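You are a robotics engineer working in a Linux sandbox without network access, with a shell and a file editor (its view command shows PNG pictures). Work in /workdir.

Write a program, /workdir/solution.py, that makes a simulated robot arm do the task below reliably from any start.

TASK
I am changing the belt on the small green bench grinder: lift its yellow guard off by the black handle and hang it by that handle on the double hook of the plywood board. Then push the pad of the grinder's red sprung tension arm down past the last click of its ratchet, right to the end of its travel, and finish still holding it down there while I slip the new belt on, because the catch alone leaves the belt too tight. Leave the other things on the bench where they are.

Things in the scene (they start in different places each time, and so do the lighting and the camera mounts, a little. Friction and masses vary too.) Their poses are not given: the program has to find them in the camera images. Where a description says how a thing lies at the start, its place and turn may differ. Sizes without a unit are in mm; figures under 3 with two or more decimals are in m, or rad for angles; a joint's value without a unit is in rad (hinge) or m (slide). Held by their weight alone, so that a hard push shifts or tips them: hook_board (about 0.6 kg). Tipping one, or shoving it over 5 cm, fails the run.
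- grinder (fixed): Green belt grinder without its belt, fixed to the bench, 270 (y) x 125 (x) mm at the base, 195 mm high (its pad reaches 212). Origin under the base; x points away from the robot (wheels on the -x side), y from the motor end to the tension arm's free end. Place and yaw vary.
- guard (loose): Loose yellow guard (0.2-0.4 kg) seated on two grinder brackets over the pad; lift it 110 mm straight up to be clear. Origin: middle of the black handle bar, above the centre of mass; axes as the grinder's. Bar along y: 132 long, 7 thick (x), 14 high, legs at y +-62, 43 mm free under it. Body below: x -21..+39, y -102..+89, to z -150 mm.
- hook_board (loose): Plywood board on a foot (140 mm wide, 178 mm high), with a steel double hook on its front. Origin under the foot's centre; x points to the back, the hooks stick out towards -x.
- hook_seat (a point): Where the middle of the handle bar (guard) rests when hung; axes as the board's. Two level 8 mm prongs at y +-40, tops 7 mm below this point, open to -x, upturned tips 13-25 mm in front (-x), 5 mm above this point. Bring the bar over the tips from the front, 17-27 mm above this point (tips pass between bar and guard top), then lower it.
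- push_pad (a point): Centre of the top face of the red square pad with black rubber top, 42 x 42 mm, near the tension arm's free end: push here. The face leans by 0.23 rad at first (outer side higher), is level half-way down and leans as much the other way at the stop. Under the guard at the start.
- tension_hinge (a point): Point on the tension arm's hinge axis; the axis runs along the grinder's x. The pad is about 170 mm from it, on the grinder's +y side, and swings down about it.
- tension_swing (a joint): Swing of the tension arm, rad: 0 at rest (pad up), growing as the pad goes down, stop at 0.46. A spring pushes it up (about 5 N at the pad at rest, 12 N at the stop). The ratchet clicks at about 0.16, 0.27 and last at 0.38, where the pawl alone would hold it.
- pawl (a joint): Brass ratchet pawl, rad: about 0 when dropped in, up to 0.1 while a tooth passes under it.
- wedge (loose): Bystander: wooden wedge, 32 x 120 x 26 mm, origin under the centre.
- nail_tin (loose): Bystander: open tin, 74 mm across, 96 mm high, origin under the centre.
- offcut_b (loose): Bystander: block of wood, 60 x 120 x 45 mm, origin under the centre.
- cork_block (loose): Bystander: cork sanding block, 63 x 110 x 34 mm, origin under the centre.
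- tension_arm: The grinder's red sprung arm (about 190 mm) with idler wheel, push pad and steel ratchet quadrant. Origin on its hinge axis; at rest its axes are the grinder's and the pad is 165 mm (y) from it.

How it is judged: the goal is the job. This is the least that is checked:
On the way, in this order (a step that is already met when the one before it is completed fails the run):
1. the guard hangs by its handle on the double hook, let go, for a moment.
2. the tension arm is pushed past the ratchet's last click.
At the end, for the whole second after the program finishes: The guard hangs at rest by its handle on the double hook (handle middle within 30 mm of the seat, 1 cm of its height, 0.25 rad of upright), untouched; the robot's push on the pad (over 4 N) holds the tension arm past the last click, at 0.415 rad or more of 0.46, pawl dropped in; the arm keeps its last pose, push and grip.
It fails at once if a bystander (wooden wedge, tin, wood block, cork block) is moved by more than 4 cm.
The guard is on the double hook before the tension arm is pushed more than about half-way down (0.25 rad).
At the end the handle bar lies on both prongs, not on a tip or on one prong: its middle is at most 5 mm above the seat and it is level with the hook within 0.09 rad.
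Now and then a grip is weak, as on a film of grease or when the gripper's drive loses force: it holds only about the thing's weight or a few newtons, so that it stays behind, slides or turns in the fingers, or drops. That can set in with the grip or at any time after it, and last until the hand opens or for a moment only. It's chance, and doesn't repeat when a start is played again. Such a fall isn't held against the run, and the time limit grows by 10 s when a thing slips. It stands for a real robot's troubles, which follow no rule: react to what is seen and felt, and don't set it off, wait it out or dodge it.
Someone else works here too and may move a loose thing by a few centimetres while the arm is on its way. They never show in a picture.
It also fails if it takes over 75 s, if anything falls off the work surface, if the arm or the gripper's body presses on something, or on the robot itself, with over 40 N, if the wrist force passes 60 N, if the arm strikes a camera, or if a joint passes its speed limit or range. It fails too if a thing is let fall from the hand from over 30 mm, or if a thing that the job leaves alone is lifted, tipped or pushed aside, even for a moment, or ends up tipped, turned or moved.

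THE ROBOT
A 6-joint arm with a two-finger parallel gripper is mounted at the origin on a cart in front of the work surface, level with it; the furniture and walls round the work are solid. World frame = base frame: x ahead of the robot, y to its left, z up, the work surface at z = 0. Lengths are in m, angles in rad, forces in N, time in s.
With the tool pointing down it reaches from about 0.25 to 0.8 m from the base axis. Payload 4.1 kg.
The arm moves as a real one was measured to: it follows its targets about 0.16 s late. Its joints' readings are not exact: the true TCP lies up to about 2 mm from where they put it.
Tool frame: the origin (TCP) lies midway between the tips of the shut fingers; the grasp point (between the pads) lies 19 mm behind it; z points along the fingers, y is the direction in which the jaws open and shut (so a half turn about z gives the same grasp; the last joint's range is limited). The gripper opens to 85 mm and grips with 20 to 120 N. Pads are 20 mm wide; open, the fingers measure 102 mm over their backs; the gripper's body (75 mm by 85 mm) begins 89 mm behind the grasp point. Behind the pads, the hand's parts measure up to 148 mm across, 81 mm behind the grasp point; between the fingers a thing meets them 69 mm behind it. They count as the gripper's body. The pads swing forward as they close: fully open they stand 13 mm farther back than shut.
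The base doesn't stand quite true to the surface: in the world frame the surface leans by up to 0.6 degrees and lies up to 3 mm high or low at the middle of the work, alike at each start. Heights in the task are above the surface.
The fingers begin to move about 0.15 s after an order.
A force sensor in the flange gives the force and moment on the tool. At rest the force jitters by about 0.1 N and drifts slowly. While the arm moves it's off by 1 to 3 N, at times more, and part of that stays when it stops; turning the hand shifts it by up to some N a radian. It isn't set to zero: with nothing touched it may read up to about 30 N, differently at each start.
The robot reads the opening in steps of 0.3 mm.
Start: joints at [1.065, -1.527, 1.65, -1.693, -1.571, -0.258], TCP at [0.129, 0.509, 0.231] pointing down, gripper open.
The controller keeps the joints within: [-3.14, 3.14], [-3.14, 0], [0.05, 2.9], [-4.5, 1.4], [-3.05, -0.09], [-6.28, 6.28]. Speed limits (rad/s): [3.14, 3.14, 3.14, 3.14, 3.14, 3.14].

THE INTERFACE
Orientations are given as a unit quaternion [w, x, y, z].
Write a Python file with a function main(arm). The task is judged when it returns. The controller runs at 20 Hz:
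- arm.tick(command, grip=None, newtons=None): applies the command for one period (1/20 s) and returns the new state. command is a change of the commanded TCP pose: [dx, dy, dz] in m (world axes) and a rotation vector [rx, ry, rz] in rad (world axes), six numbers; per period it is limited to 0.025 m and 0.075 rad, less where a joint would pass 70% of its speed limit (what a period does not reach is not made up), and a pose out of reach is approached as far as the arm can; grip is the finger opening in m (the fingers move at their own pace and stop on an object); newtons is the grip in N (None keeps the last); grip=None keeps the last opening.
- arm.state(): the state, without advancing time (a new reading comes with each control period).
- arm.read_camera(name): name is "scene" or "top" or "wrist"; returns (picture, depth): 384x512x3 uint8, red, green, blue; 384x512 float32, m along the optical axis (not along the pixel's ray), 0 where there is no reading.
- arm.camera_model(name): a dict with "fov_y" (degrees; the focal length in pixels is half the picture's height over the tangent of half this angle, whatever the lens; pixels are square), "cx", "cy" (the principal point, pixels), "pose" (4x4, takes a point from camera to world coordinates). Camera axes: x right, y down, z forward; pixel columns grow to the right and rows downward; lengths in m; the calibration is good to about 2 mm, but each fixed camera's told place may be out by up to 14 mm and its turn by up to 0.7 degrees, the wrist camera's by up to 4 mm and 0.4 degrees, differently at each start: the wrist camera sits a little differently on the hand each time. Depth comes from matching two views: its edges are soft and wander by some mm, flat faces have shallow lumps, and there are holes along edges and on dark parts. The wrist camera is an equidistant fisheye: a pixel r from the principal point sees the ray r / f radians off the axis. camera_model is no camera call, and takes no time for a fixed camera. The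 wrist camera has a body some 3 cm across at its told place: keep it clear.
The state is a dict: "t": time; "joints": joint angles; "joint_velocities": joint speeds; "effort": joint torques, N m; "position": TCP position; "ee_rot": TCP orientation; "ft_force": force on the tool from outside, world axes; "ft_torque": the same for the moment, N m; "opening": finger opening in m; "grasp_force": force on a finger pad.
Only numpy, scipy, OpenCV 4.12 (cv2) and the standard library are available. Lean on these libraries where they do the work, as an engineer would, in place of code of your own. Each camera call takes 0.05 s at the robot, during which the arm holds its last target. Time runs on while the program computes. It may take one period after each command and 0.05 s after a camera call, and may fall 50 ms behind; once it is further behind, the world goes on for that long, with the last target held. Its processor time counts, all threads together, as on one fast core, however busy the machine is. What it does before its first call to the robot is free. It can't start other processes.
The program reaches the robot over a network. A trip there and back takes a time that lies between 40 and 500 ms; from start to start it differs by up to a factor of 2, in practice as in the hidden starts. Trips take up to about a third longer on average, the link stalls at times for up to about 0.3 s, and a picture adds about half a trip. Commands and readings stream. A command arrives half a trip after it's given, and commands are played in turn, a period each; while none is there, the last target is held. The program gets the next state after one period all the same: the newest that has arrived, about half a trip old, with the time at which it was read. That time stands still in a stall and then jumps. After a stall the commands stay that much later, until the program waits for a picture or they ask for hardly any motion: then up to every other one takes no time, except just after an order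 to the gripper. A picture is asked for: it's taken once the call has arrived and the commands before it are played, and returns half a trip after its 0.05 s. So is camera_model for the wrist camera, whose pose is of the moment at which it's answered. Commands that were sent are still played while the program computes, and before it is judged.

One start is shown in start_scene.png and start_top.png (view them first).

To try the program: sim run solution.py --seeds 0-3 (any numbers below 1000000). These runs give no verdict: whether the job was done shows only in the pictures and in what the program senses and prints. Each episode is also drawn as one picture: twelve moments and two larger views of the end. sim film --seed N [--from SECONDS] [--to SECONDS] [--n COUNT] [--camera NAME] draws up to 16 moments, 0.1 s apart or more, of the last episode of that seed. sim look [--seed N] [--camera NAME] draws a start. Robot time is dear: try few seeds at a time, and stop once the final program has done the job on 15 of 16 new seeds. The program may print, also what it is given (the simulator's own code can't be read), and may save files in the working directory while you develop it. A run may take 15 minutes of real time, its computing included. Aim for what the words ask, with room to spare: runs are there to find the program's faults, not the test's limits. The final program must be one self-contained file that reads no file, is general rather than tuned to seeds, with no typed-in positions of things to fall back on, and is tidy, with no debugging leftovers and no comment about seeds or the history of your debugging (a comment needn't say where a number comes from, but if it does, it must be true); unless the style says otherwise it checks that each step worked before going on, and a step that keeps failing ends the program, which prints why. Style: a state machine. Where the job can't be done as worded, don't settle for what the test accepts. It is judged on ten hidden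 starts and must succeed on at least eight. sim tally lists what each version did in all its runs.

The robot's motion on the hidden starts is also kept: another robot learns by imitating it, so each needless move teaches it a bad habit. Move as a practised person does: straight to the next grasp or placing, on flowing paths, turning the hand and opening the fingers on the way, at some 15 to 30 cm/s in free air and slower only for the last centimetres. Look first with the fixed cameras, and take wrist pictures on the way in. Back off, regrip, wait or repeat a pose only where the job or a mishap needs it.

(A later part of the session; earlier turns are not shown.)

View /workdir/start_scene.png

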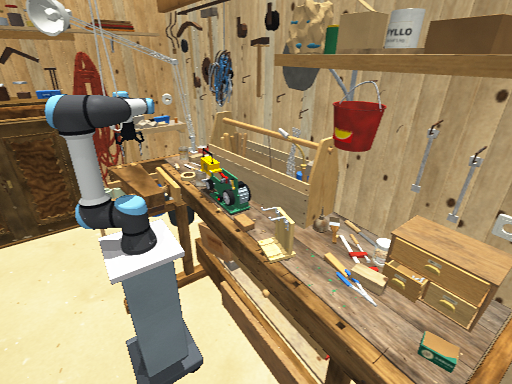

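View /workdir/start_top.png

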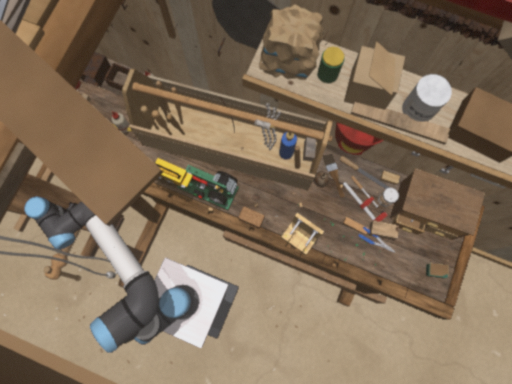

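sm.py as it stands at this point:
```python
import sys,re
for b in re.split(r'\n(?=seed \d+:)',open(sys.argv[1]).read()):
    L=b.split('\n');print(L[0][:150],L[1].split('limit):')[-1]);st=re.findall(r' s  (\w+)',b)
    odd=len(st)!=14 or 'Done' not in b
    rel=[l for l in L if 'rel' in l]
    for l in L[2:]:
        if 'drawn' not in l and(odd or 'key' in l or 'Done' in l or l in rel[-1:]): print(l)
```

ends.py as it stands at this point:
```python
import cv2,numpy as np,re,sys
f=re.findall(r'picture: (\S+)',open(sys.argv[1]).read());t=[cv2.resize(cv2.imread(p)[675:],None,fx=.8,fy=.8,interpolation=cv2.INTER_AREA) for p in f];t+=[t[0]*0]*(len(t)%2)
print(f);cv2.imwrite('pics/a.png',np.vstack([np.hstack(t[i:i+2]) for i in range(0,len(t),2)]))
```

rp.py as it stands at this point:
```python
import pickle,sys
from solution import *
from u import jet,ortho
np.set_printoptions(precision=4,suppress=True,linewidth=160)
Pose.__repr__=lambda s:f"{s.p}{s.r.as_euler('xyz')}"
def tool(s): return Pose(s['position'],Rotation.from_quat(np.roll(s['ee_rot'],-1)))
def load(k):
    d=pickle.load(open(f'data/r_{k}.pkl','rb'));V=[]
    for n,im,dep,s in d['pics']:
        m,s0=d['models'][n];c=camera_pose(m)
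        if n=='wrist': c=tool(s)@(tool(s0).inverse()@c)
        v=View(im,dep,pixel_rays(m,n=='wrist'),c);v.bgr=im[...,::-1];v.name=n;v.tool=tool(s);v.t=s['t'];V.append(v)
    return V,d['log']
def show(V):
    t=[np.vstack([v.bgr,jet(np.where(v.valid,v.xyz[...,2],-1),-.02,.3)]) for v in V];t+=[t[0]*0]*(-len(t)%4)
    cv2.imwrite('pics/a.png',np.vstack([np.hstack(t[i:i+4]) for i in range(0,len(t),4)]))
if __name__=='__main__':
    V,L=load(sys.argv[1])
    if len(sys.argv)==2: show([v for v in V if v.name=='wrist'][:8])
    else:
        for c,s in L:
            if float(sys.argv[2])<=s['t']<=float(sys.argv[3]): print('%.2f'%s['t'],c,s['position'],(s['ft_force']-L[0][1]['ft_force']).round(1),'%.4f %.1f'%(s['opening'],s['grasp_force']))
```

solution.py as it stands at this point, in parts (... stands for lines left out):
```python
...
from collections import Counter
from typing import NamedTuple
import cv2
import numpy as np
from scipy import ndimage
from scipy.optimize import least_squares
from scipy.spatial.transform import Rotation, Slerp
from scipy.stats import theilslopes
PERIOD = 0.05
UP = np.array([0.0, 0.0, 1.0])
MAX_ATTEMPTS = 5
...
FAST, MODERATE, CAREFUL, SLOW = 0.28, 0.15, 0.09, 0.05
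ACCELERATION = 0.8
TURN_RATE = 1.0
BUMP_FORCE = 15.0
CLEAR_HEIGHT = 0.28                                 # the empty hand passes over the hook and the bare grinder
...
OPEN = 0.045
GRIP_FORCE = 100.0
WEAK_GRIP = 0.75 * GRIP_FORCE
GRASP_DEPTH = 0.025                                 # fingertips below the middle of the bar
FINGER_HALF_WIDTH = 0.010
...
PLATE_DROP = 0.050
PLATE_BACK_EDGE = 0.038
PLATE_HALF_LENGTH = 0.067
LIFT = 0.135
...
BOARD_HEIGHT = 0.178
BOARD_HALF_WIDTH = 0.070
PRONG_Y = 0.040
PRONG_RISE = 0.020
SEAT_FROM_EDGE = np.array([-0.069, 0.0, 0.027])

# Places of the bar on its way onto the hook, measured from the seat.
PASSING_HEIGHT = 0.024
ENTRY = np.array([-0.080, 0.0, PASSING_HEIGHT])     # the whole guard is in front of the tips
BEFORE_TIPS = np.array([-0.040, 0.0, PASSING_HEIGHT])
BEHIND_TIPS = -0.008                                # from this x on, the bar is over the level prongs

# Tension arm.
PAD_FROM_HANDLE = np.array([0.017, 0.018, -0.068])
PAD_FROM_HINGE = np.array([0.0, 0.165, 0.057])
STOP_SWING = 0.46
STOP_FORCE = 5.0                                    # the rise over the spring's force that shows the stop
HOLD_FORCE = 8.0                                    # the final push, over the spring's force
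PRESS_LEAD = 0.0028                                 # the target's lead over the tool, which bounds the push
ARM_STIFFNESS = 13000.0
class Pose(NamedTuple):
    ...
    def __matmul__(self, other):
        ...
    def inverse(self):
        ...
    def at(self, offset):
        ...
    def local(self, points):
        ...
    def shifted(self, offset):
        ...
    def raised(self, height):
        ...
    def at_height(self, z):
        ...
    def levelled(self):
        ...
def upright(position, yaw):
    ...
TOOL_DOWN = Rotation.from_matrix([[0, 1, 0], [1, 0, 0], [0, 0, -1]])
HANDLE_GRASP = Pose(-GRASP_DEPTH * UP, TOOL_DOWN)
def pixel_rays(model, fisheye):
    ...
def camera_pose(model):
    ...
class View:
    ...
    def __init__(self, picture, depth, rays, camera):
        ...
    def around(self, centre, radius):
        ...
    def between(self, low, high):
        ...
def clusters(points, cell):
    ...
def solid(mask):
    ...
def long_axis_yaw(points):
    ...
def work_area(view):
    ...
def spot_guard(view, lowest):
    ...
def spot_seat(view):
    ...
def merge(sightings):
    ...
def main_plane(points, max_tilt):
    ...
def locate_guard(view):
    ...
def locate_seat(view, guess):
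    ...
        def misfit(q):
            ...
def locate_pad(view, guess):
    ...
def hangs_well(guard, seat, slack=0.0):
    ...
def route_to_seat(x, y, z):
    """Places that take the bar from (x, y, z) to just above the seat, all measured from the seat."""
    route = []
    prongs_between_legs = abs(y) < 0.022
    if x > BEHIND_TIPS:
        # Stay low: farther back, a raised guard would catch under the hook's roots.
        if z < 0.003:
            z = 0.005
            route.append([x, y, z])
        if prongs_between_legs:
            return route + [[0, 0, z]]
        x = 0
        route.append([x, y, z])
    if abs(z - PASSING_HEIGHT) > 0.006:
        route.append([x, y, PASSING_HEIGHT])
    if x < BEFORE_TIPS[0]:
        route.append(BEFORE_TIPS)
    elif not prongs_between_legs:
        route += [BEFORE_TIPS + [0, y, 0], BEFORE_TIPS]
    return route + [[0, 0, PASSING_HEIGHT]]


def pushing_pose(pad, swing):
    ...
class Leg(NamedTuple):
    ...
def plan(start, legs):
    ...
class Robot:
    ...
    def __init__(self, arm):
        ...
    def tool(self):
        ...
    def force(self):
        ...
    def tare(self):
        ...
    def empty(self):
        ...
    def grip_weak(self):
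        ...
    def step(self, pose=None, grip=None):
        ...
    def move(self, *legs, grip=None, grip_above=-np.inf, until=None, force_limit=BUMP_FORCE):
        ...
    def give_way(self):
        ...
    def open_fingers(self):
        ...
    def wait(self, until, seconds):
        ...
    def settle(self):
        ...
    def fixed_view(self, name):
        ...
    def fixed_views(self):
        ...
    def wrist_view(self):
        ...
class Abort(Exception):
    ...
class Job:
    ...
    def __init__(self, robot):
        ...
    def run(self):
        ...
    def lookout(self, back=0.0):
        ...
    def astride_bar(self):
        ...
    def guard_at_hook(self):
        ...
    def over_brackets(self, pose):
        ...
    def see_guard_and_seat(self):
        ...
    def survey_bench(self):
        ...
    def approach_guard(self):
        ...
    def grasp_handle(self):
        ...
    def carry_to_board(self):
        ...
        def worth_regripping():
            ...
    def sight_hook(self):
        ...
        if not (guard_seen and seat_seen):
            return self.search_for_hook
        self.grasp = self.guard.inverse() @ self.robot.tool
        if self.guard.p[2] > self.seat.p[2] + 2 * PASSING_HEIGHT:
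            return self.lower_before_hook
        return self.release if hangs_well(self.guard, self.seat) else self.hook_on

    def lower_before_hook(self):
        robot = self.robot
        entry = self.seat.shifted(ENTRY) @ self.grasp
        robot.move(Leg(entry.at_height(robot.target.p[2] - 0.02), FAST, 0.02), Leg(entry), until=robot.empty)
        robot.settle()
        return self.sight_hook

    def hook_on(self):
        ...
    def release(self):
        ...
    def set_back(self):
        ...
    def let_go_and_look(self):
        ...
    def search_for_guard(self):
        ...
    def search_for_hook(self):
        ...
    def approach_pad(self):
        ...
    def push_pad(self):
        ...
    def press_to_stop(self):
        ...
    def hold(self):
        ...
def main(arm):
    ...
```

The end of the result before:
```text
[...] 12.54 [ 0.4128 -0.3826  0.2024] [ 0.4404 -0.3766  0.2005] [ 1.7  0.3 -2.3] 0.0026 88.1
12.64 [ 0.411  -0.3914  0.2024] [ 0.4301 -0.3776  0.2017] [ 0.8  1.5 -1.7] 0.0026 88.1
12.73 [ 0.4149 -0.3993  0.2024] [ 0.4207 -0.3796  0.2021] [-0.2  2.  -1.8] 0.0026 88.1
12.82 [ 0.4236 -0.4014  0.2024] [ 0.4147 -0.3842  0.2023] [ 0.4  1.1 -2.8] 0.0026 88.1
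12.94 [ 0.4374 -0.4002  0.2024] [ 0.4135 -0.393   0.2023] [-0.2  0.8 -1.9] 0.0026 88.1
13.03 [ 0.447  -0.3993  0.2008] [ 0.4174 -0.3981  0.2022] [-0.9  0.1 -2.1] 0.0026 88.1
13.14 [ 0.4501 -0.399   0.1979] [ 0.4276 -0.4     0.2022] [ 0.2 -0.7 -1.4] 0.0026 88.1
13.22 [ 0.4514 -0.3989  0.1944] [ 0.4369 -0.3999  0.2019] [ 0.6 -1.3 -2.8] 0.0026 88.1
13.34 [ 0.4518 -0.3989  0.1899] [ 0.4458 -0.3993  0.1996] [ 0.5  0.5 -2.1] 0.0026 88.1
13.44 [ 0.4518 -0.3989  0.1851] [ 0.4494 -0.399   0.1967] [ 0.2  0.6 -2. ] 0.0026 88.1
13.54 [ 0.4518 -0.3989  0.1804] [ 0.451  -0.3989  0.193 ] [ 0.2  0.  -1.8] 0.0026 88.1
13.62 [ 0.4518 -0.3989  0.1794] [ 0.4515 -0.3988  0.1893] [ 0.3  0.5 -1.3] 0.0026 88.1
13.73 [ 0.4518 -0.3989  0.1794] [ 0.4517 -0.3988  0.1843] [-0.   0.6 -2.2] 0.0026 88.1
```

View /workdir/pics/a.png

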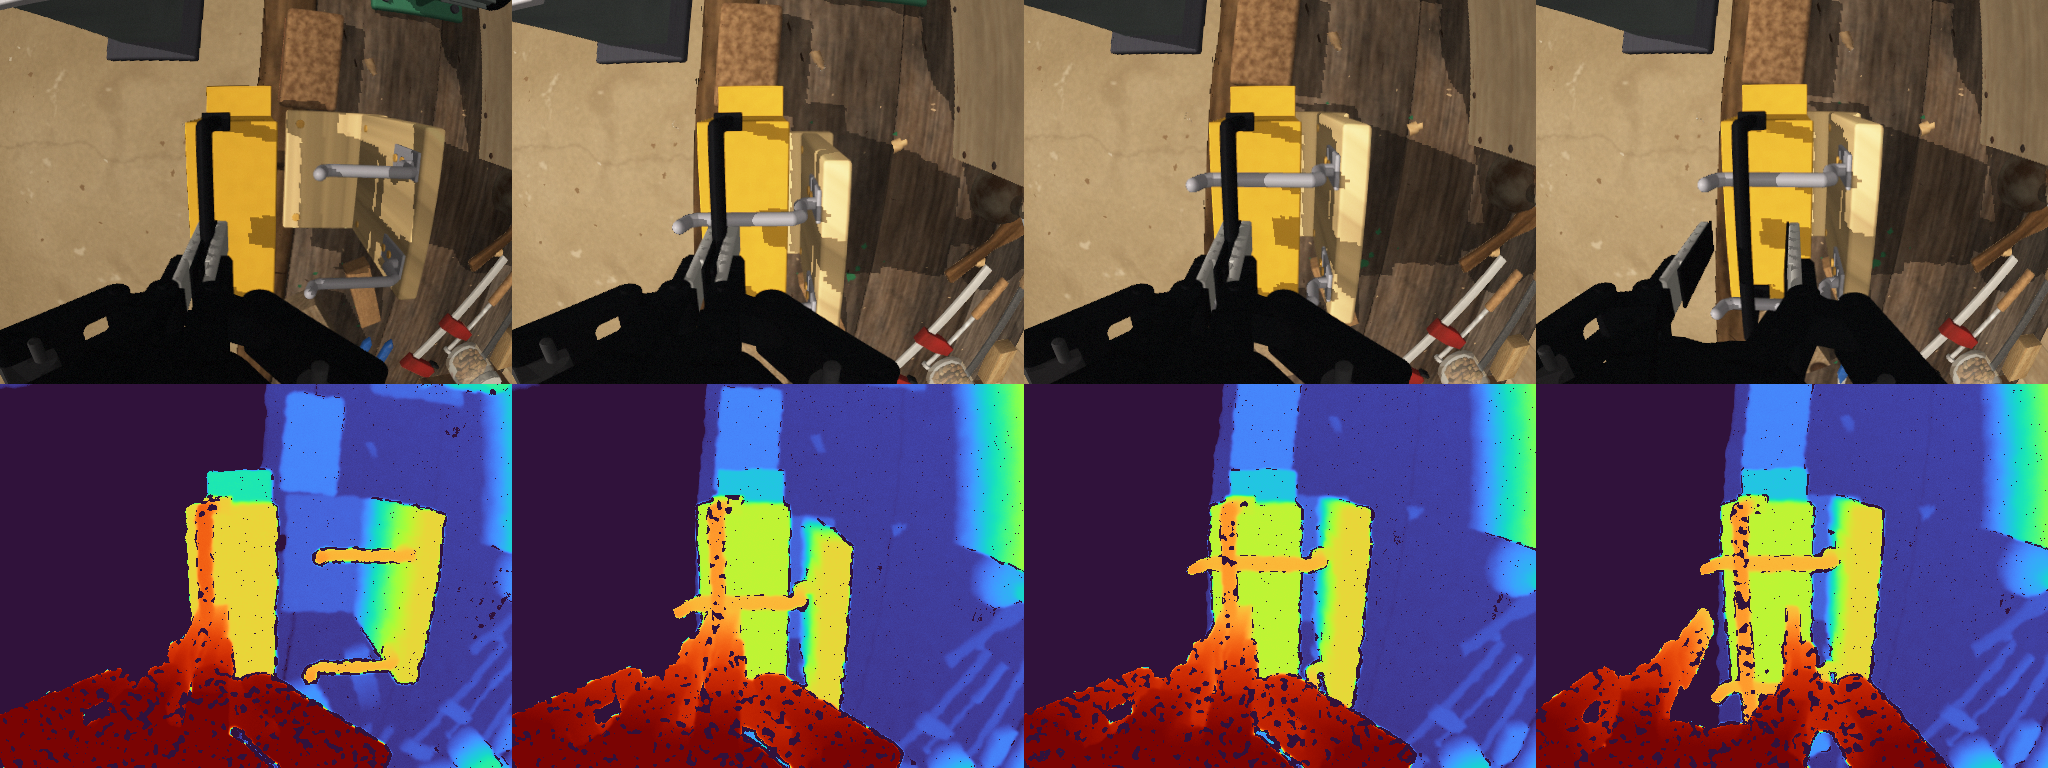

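```bash
cd /workdir; sim run solution.py --seeds 300-307 > o3.txt; python3 sm.py o3.txt | grep -v "s  release"; python3 ends.py o3.txt >/dev/null
```

View /workdir/pics/a.png

```text
seed 300: ran (19.31 s)  {'wrist_N': 28.71, 'joint_speed': 0.23}; upsets: ['hook_board was moved 15 mm at 10.0 s']
    Done: guard on the hook, tension arm held at its stop with 25 N.
seed 301: ran (18.91 s)  {'wrist_N': 32.55, 'joint_speed': 0.31}; upsets: ['hook_board was moved 23 mm at 8.8 s']
    Done: guard on the hook, tension arm held at its stop with 28 N.
seed 302: ran (20.13 s)  {'wrist_N': 27.51, 'joint_speed': 0.3}; upsets: ['hook_board was moved 35 mm at 9.0 s']
    Done: guard on the hook, tension arm held at its stop with 25 N.
seed 303: ran (20.84 s)  {'wrist_N': 22.21, 'joint_speed': 0.23}
    Done: guard on the hook, tension arm held at its stop with 21 N.
seed 304: ran (20.65 s)  {'wrist_N': 27.47, 'joint_speed': 0.23}
    Done: guard on the hook, tension arm held at its stop with 26 N.
seed 305: stopped at 9.10 s: the force at the wrist passed 60 N (9.1 s)  {'wrist_N': 64.26, 'joint_speed': 0.22}; upsets: ['hook_board was moved 32 mm at 8.9 s']
  printed:
      0.0 s  survey_bench
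      0.0 s  approach_guard
      2.9 s  grasp_handle
      4.4 s  carry_to_board
      7.9 s  sight_hook
      8.1 s  lower_before_hook
seed 306: stopped at 9.72 s: the force at the wrist passed 60 N (9.72 s)  {'wrist_N': 64.57, 'joint_speed': 0.24}; upsets: ['hook_board was moved 31 mm at 9.5 s']
  printed:
      0.0 s  survey_bench
      0.0 s  approach_guard
      3.3 s  grasp_handle
      4.8 s  carry_to_board
      8.5 s  sight_hook
      8.7 s  lower_before_hook
seed 307: ran (23.5 s)  {'wrist_N': 30.95, 'joint_speed': 0.29}
  printed:
      0.0 s  survey_bench
      0.0 s  approach_guard
      2.9 s  grasp_handle
      4.4 s  carry_to_board
      5.0 s  set_back
      5.9 s  let_go_and_look
      6.5 s  grasp_handle
      7.3 s  carry_to_board
     11.1 s  sight_hook
     11.3 s  lower_before_hook
     12.5 s  sight_hook
     12.7 s  hook_on
     14.2 s  sight_hook
     15.5 s  approach_pad
     18.7 s  push_pad
     20.6 s  press_to_stop
     21.5 s  hold
    Done: guard on the hook, tension arm held at its stop with 27 N.
8 run
```

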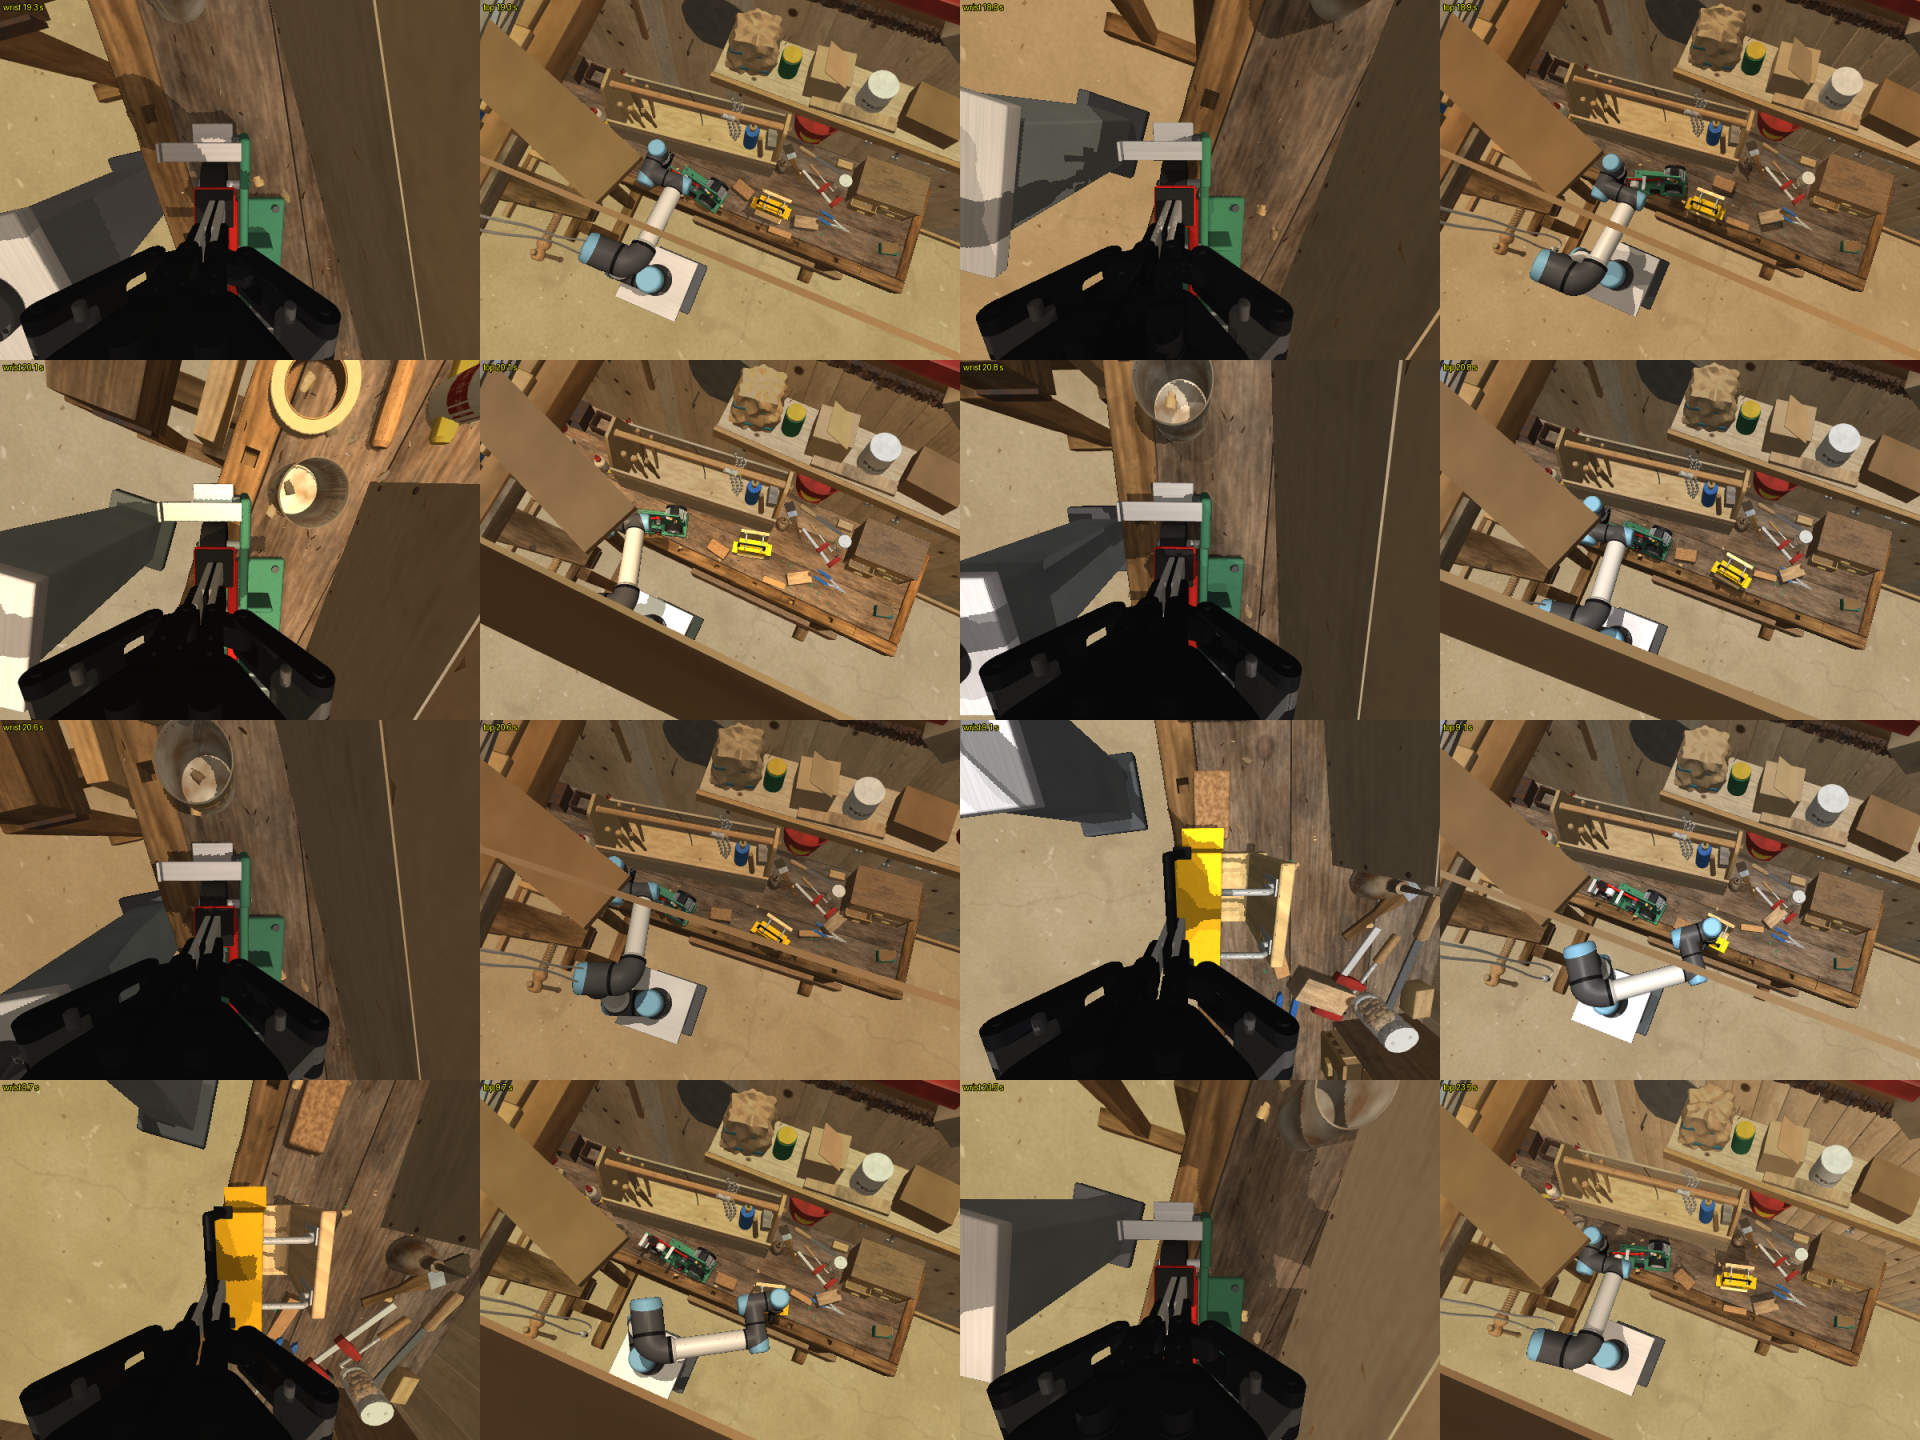

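```bash
cd /workdir; python3 - <<'E'
s=open('solution.py').read()
def r(a,b):
    global s
    assert a in s,a
    s=s.replace(a,b)
r("[-0.080, 0.0, PASSING_HEIGHT])     # the whole guard is in front of the tips","[-0.115, 0.0, PASSING_HEIGHT])     # the guard clears the tips even if the board is nudged")
r("[-0.040, 0.0, PASSING_HEIGHT])\n","[-0.050, 0.0, PASSING_HEIGHT])\n")
r('''    if x < BEFORE_TIPS[0]:
        route.append(BEFORE_TIPS)
    elif not prongs_between_legs:
        route += [BEFORE_TIPS + [0, y, 0], BEFORE_TIPS]
''','''    if not prongs_between_legs and x > BEFORE_TIPS[0] + 0.005:
        x = BEFORE_TIPS[0]
        route.append([x, y, PASSING_HEIGHT])
    if abs(y) > 0.008:
        route.append([x, 0, PASSING_HEIGHT])
''')
r('''    def lower_before_hook(self):
''','''    def lower_before_hook(self):
        """Come down well in front of the hook and sweep in until the bar is just before the tips."""
''')
r('''Leg(entry), until=robot.empty)''','''Leg(entry, FAST, 0.025),
                   Leg(self.seat.shifted(BEFORE_TIPS) @ self.grasp, MODERATE), until=robot.empty)''')
open('solution.py','w').write(s)
E
cat solution.py rec.py > dev.py; sim run dev.py --seeds 305,306,205,302 | grep -E "seed .*(ran|stopped)|key|peaks|rel \[|Done|Stop"
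```

```text
seed 305: ran (22.8 s, 0.05 s of it while the program computed)
  peaks (forces smoothed over 0.04 s; joint_speed as a share of its limit): {'wrist_N': 29.26, 'joint_speed': 0.26}; upsets: ['hook_board was moved 32 mm at 9.1 s']
    key 92651
           (True, True) hand [ -2.  -1. -25.] rel [-123.2   11.1  191.2] [-0.    0.    0.04] [ 0.  0. -3.] 93
           (True, True) hand [ -2.  -1. -25.] rel [-25.2  15.9  23.2] [ 0.    0.   -0.02] [-2. -1. -2.] 93
           (True, True) hand [ -2.  -1. -25.] rel [-5.7 22.9  1.3] [ 0.    0.   -0.24] [ 0. -1. -2.] 93
           (True, True) hand [ -2.  -1. -25.] rel [0.3 0.7 1.2] [ 0.   -0.   -0.01] [ 0. -0. -3.] 93
           (True, True) hand [ -1.  -2. -24.] rel [ 0.1  0.1 -0.4] [ 0.01 -0.    0.  ] [ 0. -0. -0.] 0
    Done: guard on the hook, tension arm held at its stop with 26 N.
seed 306: ran (20.94 s, 0.05 s of it while the program computed)
  peaks (forces smoothed over 0.04 s; joint_speed as a share of its limit): {'wrist_N': 28.23, 'joint_speed': 0.25}; upsets: ['hook_board was moved 31 mm at 9.8 s']
    key 49938
           (True, True) hand [ -2.  -1. -25.] rel [-120.     4.9  189.4] [-0.   -0.   -0.01] [-0.  0. -3.] 92
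           (True, True) hand [ -2.  -1. -25.] rel [-20.3   2.6  24.3] [0. 0. 0.] [-1. -1. -3.] 92
           (True, True) hand [ -2.  -1. -25.] rel [0.4 0.9 1.3] [ 0.    0.   -0.01] [-0. -1. -2.] 92
           (True, True) hand [ -2.  -1. -23.] rel [-0.2 -0.1 -0.9] [ 0.01 -0.01  0.  ] [-1. -1.  0.] 0
    Done: guard on the hook, tension arm held at its stop with 26 N.
seed 205: ran (23.86 s, 0.05 s of it while the program computed)
  peaks (forces smoothed over 0.04 s; joint_speed as a share of its limit): {'wrist_N': 29.42, 'joint_speed': 0.24}; upsets: ['hook_board was moved 21 mm at 11.2 s']
    key 44632
           (True, True) hand [  2.  -1. -25.] rel [-120.6  -13.2  189.5] [-0.   -0.    0.05] [ 0.  0. -3.] 88
           (True, True) hand [  2.  -1. -24.] rel [-51.7  -1.4  23.9] [ 0. -0. -0.] [-0. -0. -4.] 88
           (True, True) hand [  2.  -1. -25.] rel [ 3.4 23.3  1.5] [-0.    0.   -0.02] [-0. -1. -2.] 88
           (True, True) hand [  2.  -1. -25.] rel [-0.3  0.8  0.9] [ 0.    0.   -0.01] [-0. -1. -3.] 88
           (True, True) hand [  2.  -1. -24.] rel [-0.2 -0.3 -0.5] [ 0.01 -0.    0.01] [-0. -1. -0.] 0
    Done: guard on the hook, tension arm held at its stop with 26 N.
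seed 302: ran (22.56 s, 0.06 s of it while the program computed)
  peaks (forces smoothed over 0.04 s; joint_speed as a share of its limit): {'wrist_N': 28.02, 'joint_speed': 0.3}; upsets: ['hook_board was moved 35 mm at 11.8 s']
    key 42964
           (True, False) hand [ -0.  -2. -10.] rel [ 27.5 596.1  74.6] [ 0.01 -0.01  0.05] [ 1. -0. -0.] 0
           (True, True) hand [ -0.  -1. -25.] rel [-115.    -7.5  189.2] [-0.  0.  0.] [-0. -0. -3.] 89
           (True, True) hand [ -1.  -1. -25.] rel [-17.3   4.8  25. ] [ 0.   -0.   -0.01] [-1. -1. -3.] 89
           (True, True) hand [ -1.  -1. -25.] rel [0.  0.7 1.4] [ 0.    0.   -0.01] [-0. -1. -2.] 89
           (True, True) hand [ -0.  -1. -23.] rel [-0.4  0.2 -0.4] [ 0.01 -0.01  0.  ] [-0. -0.  1.] 0
    Done: guard on the hook, tension arm held at its stop with 25 N.
```

```bash
cd /workdir; python3 - <<'E'
s=open('solution.py').read()
def r(a,b):
    global s
    assert a in s,a
    s=s.replace(a,b)
r('''    if not prongs_between_legs and x > BEFORE_TIPS[0] + 0.005:
        x = BEFORE_TIPS[0]
        route.append([x, y, PASSING_HEIGHT])
    if abs(y) > 0.008:
''','''    if abs(y) > 0.010:
        # Move sideways only where the handle's legs are clear of the tips.
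        if x > BEFORE_TIPS[0] + 0.005:
            x = BEFORE_TIPS[0]
            route.append([x, y, PASSING_HEIGHT])
''')
r("    prongs_between_legs = abs(y) < 0.022\n","")
r("if prongs_between_legs:","if abs(y) < 0.020:  # both prongs are between the handle's legs")
open('solution.py','w').write(s)
E
awk 'length>120' solution.py; cat solution.py rec.py > dev.py; sim run dev.py --seeds 305 | grep -E "seed .*(ran|stopped)|rel \[|Done|Stop"; python3 -c "
from rp import *
V,L=load(92651);s=merge([spot_seat(v) for v in V[:2]])
for v in V[3:]: print(v.t,locate_seat(v,s))"
sim run solution.py --seeds 400-407 > o3.txt; python3 sm.py o3.txt | grep -v "s  release"; python3 ends.py o3.txt >/dev/null
```

View /workdir/pics/a.png

```text
seed 305: ran (20.85 s, 0.05 s of it while the program computed)
           (True, True) hand [ -2.  -1. -25.] rel [-123.2   11.1  191.2] [-0.    0.    0.04] [ 0.  0. -3.] 93
           (True, True) hand [ -2.  -1. -25.] rel [-25.2  15.9  23.2] [ 0.    0.   -0.02] [-2. -1. -2.] 93
           (True, True) hand [ -2.  -1. -25.] rel [0.7 0.6 1.2] [0. 0. 0.] [-0. -1. -2.] 93
           (True, True) hand [ -1.  -2. -24.] rel [ 1.   0.2 -0.2] [0.01 0.   0.01] [ 0. -1.  0.] 0
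    Done: guard on the hook, tension arm held at its stop with 26 N.
8.1417 [ 0.4886 -0.3392  0.199 ][ 0.      0.     -0.1231]
10.2 [ 0.462  -0.3516  0.1995][ 0.      0.     -0.1119]
12.125 [ 0.461  -0.3522  0.1992][ 0.      0.     -0.1071]
12.9917 [ 0.4605 -0.3512  0.1996][ 0.      0.     -0.1323]
16.3917 None
seed 400: ran (20.44 s)  {'wrist_N': 25.89, 'joint_speed': 0.23}
    Done: guard on the hook, tension arm held at its stop with 24 N.
seed 401: ran (25.13 s)  {'wrist_N': 26.89, 'joint_speed': 0.29}; upsets: ['hook_board was moved 19 mm at 14.2 s']
  printed:
      0.0 s  survey_bench
      0.0 s  approach_guard
      2.9 s  grasp_handle
      4.4 s  carry_to_board
      4.9 s  set_back
      5.4 s  let_go_and_look
      6.2 s  grasp_handle
      7.1 s  carry_to_board
     11.1 s  sight_hook
     11.4 s  lower_before_hook
     13.0 s  sight_hook
     13.2 s  hook_on
     14.4 s  sight_hook
     14.7 s  hook_on
     15.3 s  sight_hook
     16.2 s  approach_pad
     19.7 s  push_pad
     21.6 s  press_to_stop
     23.1 s  hold
    Done: guard on the hook, tension arm held at its stop with 24 N.
seed 402: ran (20.02 s)  {'wrist_N': 28.5, 'joint_speed': 0.23}; upsets: ['hook_board was moved 20 mm at 9.5 s']
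    Done: guard on the hook, tension arm held at its stop with 26 N.
seed 403: ran (20.07 s)  {'wrist_N': 29.09, 'joint_speed': 0.26}; upsets: ['hook_board was moved 28 mm at 9.5 s']
    Done: guard on the hook, tension arm held at its stop with 27 N.
seed 404: ran (22.39 s)  {'wrist_N': 25.12, 'joint_speed': 0.25}; upsets: ['hook_board was moved 27 mm at 10.5 s']
  printed:
      0.0 s  survey_bench
      0.0 s  approach_guard
      2.8 s  grasp_handle
      4.3 s  carry_to_board
      7.9 s  sight_hook
      8.1 s  lower_before_hook
      9.8 s  sight_hook
      9.9 s  hook_on
     11.1 s  sight_hook
     11.3 s  hook_on
     13.3 s  sight_hook
     14.1 s  approach_pad
     17.4 s  push_pad
     19.2 s  press_to_stop
     20.4 s  hold
    Done: guard on the hook, tension arm held at its stop with 23 N.
seed 405: ran (20.69 s)  {'wrist_N': 27.26, 'joint_speed': 0.25}
    Done: guard on the hook, tension arm held at its stop with 24 N.
seed 406: ran (19.34 s)  {'wrist_N': 29.48, 'joint_speed': 0.27}
    Done: guard on the hook, tension arm held at its stop with 26 N.
seed 407: ran (20.13 s)  {'wrist_N': 27.11, 'joint_speed': 0.29}
    Done: guard on the hook, tension arm held at its stop with 24 N.
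```

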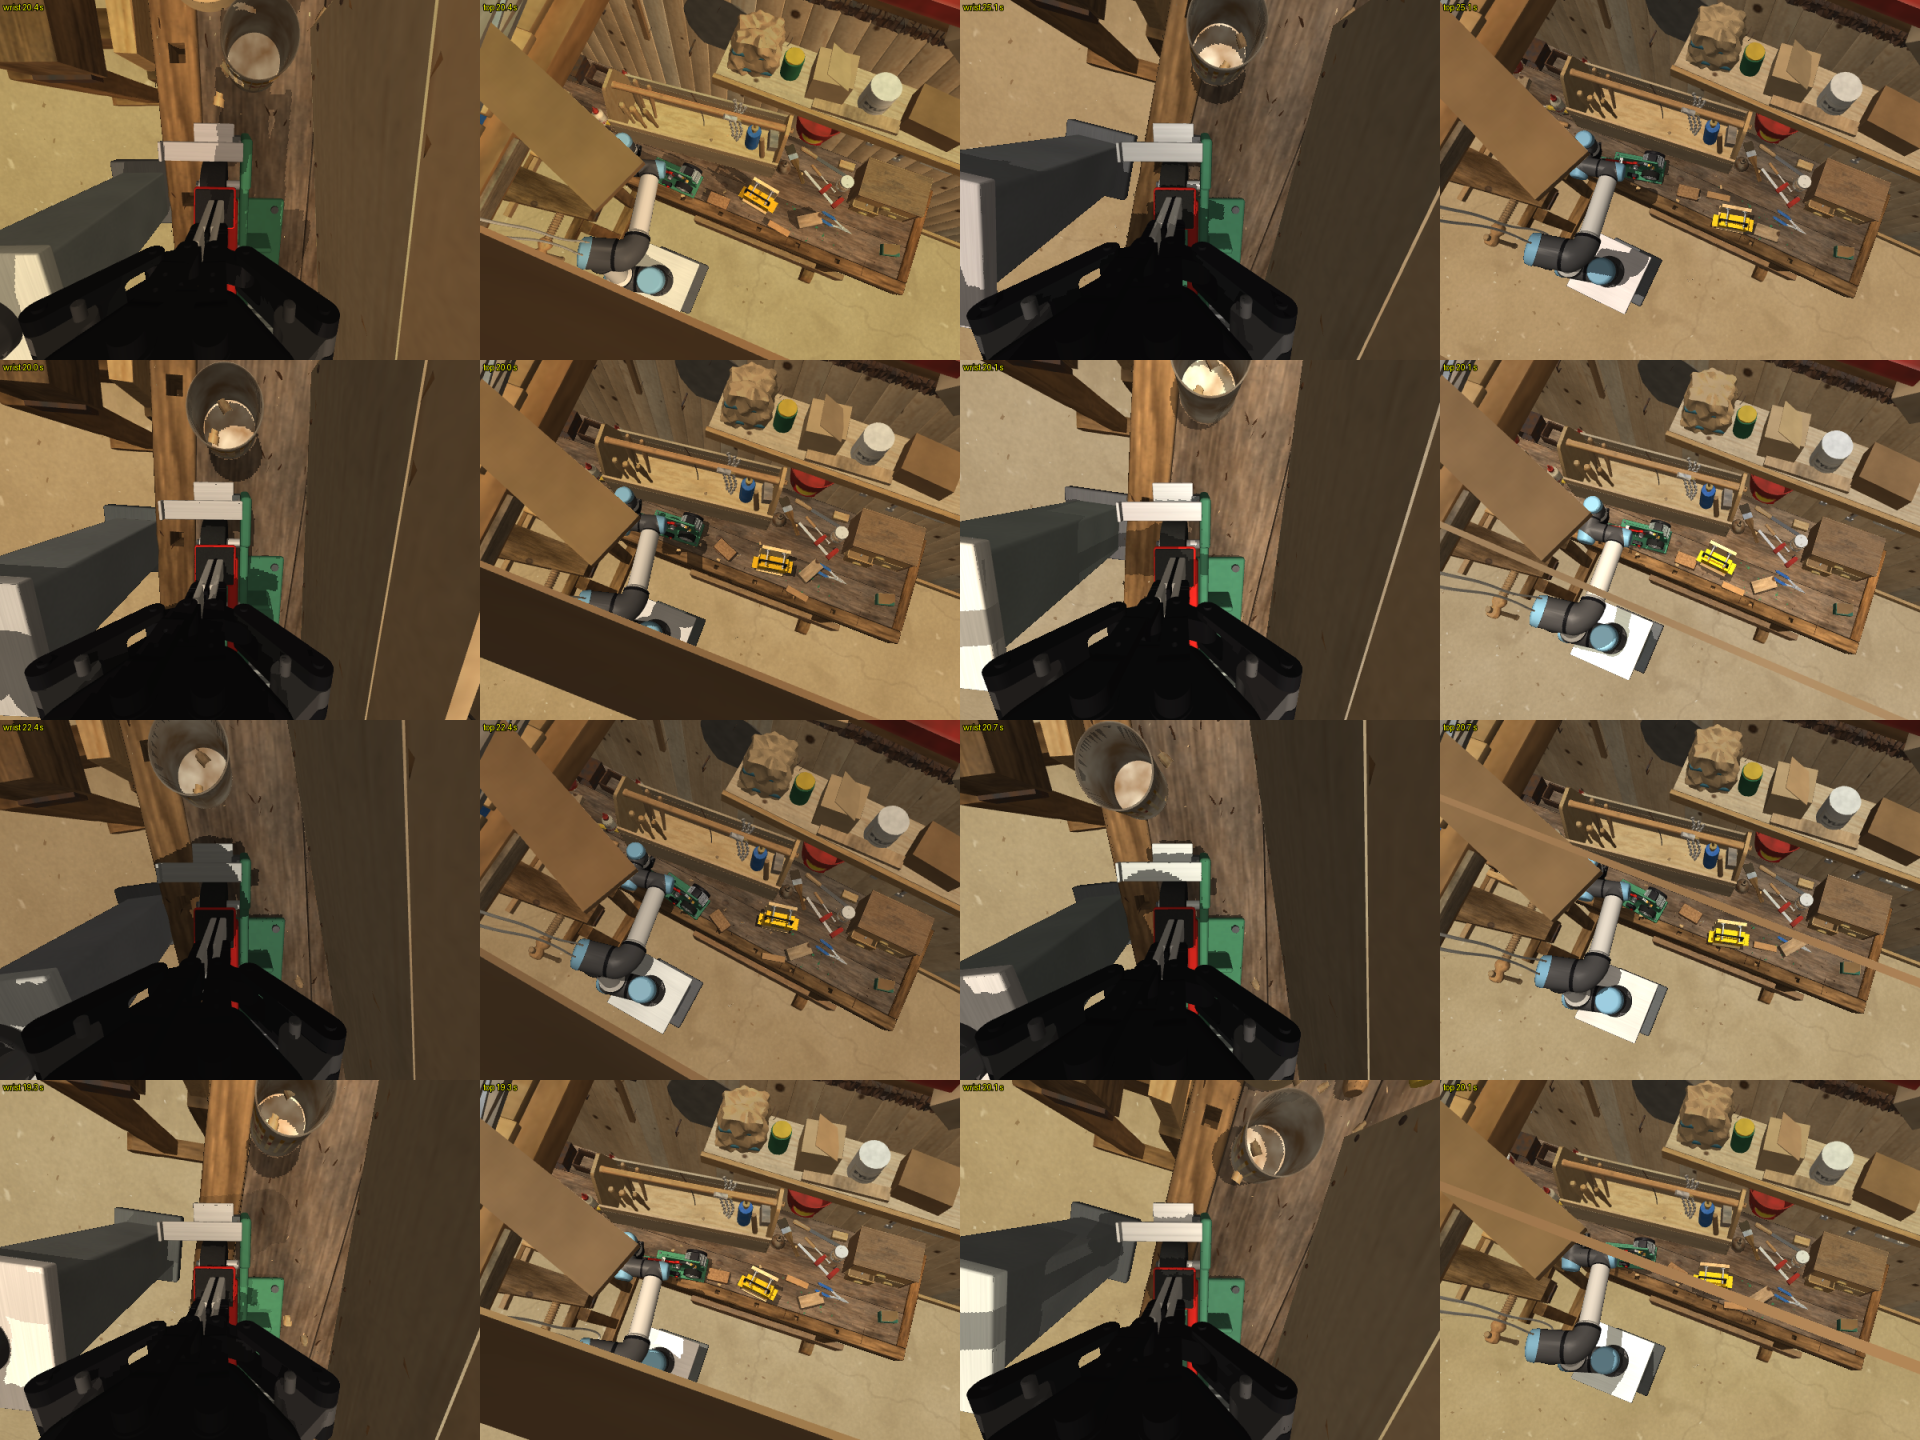

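```bash
cd /workdir; sim run solution.py --seeds 408-415 > o4.txt; python3 sm.py o4.txt | grep -v "s  release"; python3 ends.py o4.txt >/dev/null; sim tally solution.py | tail -20
```

View /workdir/pics/a.png

```text
seed 408: ran (19.93 s)  {'wrist_N': 26.68, 'joint_speed': 0.36}; upsets: ['hook_board was moved 26 mm at 8.7 s']
    Done: guard on the hook, tension arm held at its stop with 25 N.
seed 409: ran (20.19 s)  {'wrist_N': 32.12, 'joint_speed': 0.28}
    Done: guard on the hook, tension arm held at its stop with 28 N.
seed 410: ran (18.62 s)  {'wrist_N': 27.65, 'joint_speed': 0.23}
    Done: guard on the hook, tension arm held at its stop with 24 N.
seed 411: ran (24.14 s)  {'wrist_N': 27.64, 'joint_speed': 0.23}; upsets: ['hook_board was moved 29 mm at 11.5 s']
  printed:
      0.0 s  survey_bench
      0.0 s  approach_guard
      3.2 s  grasp_handle
      4.7 s  carry_to_board
      8.3 s  sight_hook
      8.6 s  lower_before_hook
     10.3 s  sight_hook
     10.6 s  hook_on
     11.8 s  sight_hook
     12.0 s  hook_on
     14.1 s  sight_hook
     15.0 s  approach_pad
     18.5 s  push_pad
     20.4 s  press_to_stop
     22.1 s  hold
    Done: guard on the hook, tension arm held at its stop with 25 N.
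seed 412: ran (24.13 s)  {'wrist_N': 28.47, 'joint_speed': 0.25}
  printed:
      0.0 s  survey_bench
      0.0 s  approach_guard
      2.8 s  grasp_handle
      4.3 s  carry_to_board
      4.9 s  set_back
      5.4 s  let_go_and_look
      6.1 s  grasp_handle
      7.0 s  carry_to_board
     10.8 s  sight_hook
     11.0 s  lower_before_hook
     12.7 s  sight_hook
     12.9 s  hook_on
     14.1 s  sight_hook
     15.0 s  approach_pad
     18.3 s  push_pad
     20.2 s  press_to_stop
     22.1 s  hold
    Done: guard on the hook, tension arm held at its stop with 25 N.
seed 413: ran (23.14 s)  {'wrist_N': 31.04, 'joint_speed': 0.27}; upsets: ['hook_board was moved 29 mm at 11.2 s']
  printed:
      0.0 s  survey_bench
      0.0 s  approach_guard
      3.2 s  grasp_handle
      4.7 s  carry_to_board
      8.3 s  sight_hook
      8.5 s  lower_before_hook
     10.2 s  sight_hook
     10.4 s  hook_on
     11.6 s  sight_hook
     11.9 s  hook_on
     14.1 s  sight_hook
     15.0 s  approach_pad
     18.2 s  push_pad
     20.2 s  press_to_stop
     21.1 s  hold
    Done: guard on the hook, tension arm held at its stop with 27 N.
seed 414: ran (20.37 s)  {'wrist_N': 28.75, 'joint_speed': 0.27}
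    Done: guard on the hook, tension arm held at its stop with 26 N.
seed 415: ran (21.5 s)  {'wrist_N': 27.54, 'joint_speed': 0.24}
    Done: guard on the hook, tension arm held at its stop with 26 N.
versions 1-4: 15 runs
version 5, dev.py: 4 runs, on seeds 2-3,6-7; peak wrist force 28 N, highest fall 0 mm, largest shift of a thing to be left alone 0 mm
version 6, dev.py: 8 runs, on seeds 8-15; peak wrist force 33 N, highest fall 0 mm, largest shift of a thing to be left alone 0 mm
version 7, devinj.py: 5 runs, on seeds 8,11-12,14-15; peak wrist force 27 N, highest fall 166 mm, largest shift of a thing to be left alone 56 mm
version 8, solution.py: 8 runs, on seeds 100-107; peak wrist force 31 N, highest fall 0 mm, largest shift of a thing to be left alone 0 mm
version 9, dev.py: 1 runs, on seeds 103; peak wrist force 26 N, highest fall 0 mm, largest shift of a thing to be left alone 0 mm
version 10, solution.py: 8 runs, on seeds 200-207; peak wrist force 30 N, highest fall 0 mm, largest shift of a thing to be left alone 0 mm
version 11, dev.py: 1 runs, on seeds 206; peak wrist force 9 N, highest fall 0 mm, largest shift of a thing to be left alone 0 mm
version 12, dev.py: 3 runs, on seeds 2,205-206; peak wrist force 30 N, highest fall 0 mm, largest shift of a thing to be left alone 0 mm
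version 13, solution.py: 8 runs, on seeds 300-307; peak wrist force 65 N, highest fall 0 mm, largest shift of a thing to be left alone 0 mm
version 14, dev.py: 4 runs, on seeds 205,302,305-306; peak wrist force 29 N, highest fall 0 mm, largest shift of a thing to be left alone 0 mm
version 15, dev.py: 1 runs, on seeds 305; peak wrist force 29 N, highest fall 0 mm, largest shift of a thing to be left alone 0 mm
version 16, solution.py as it stands: 16 runs, on seeds 400-415; peak wrist force 32 N, highest fall 0 mm, largest shift of a thing to be left alone 0 mm
```

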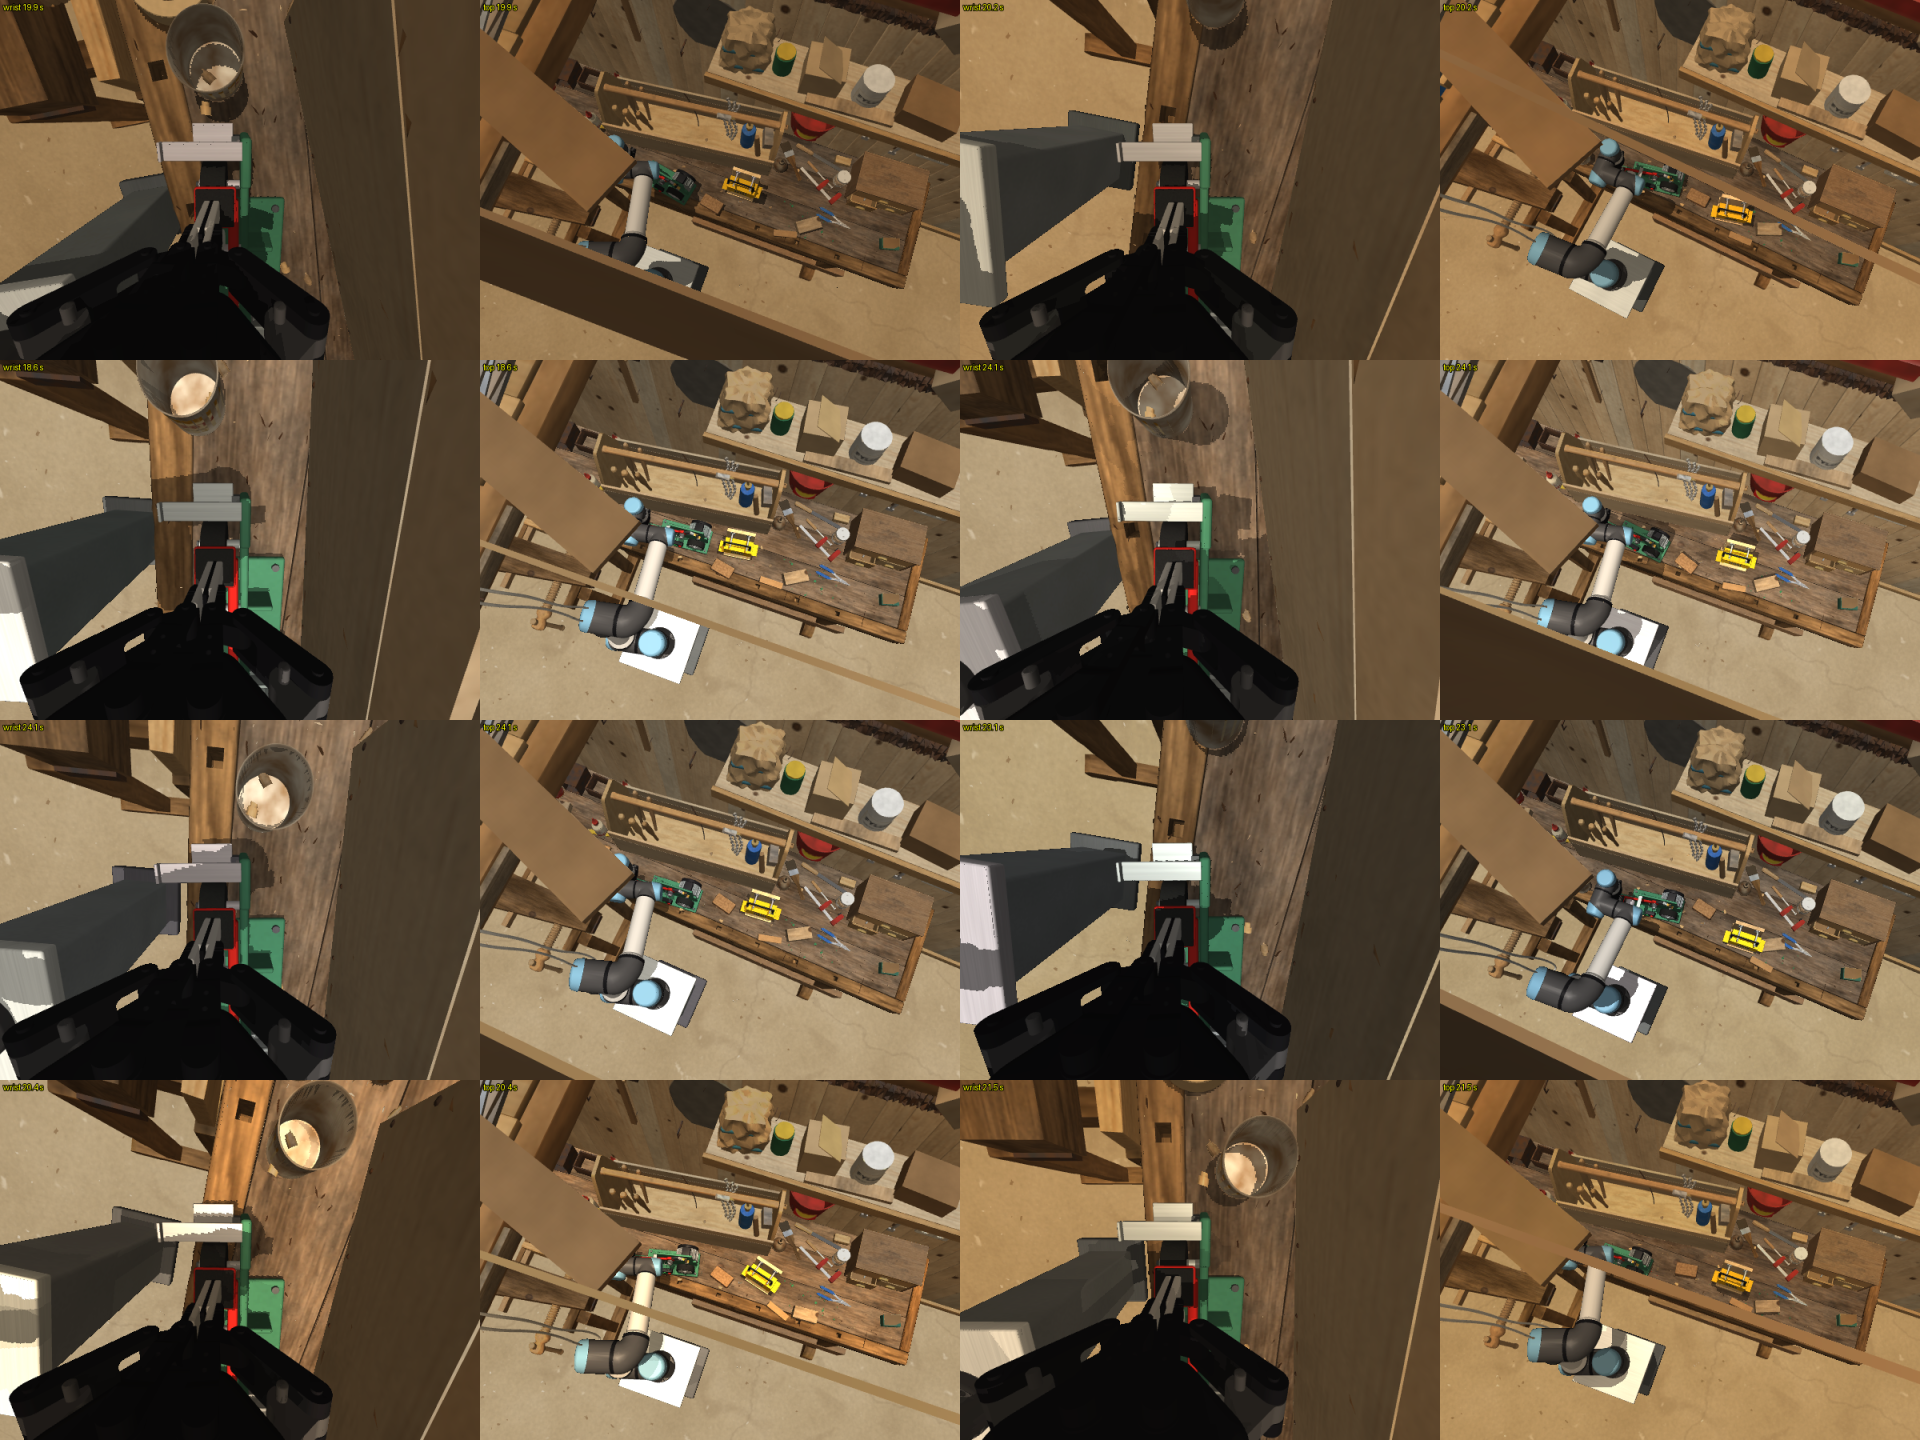

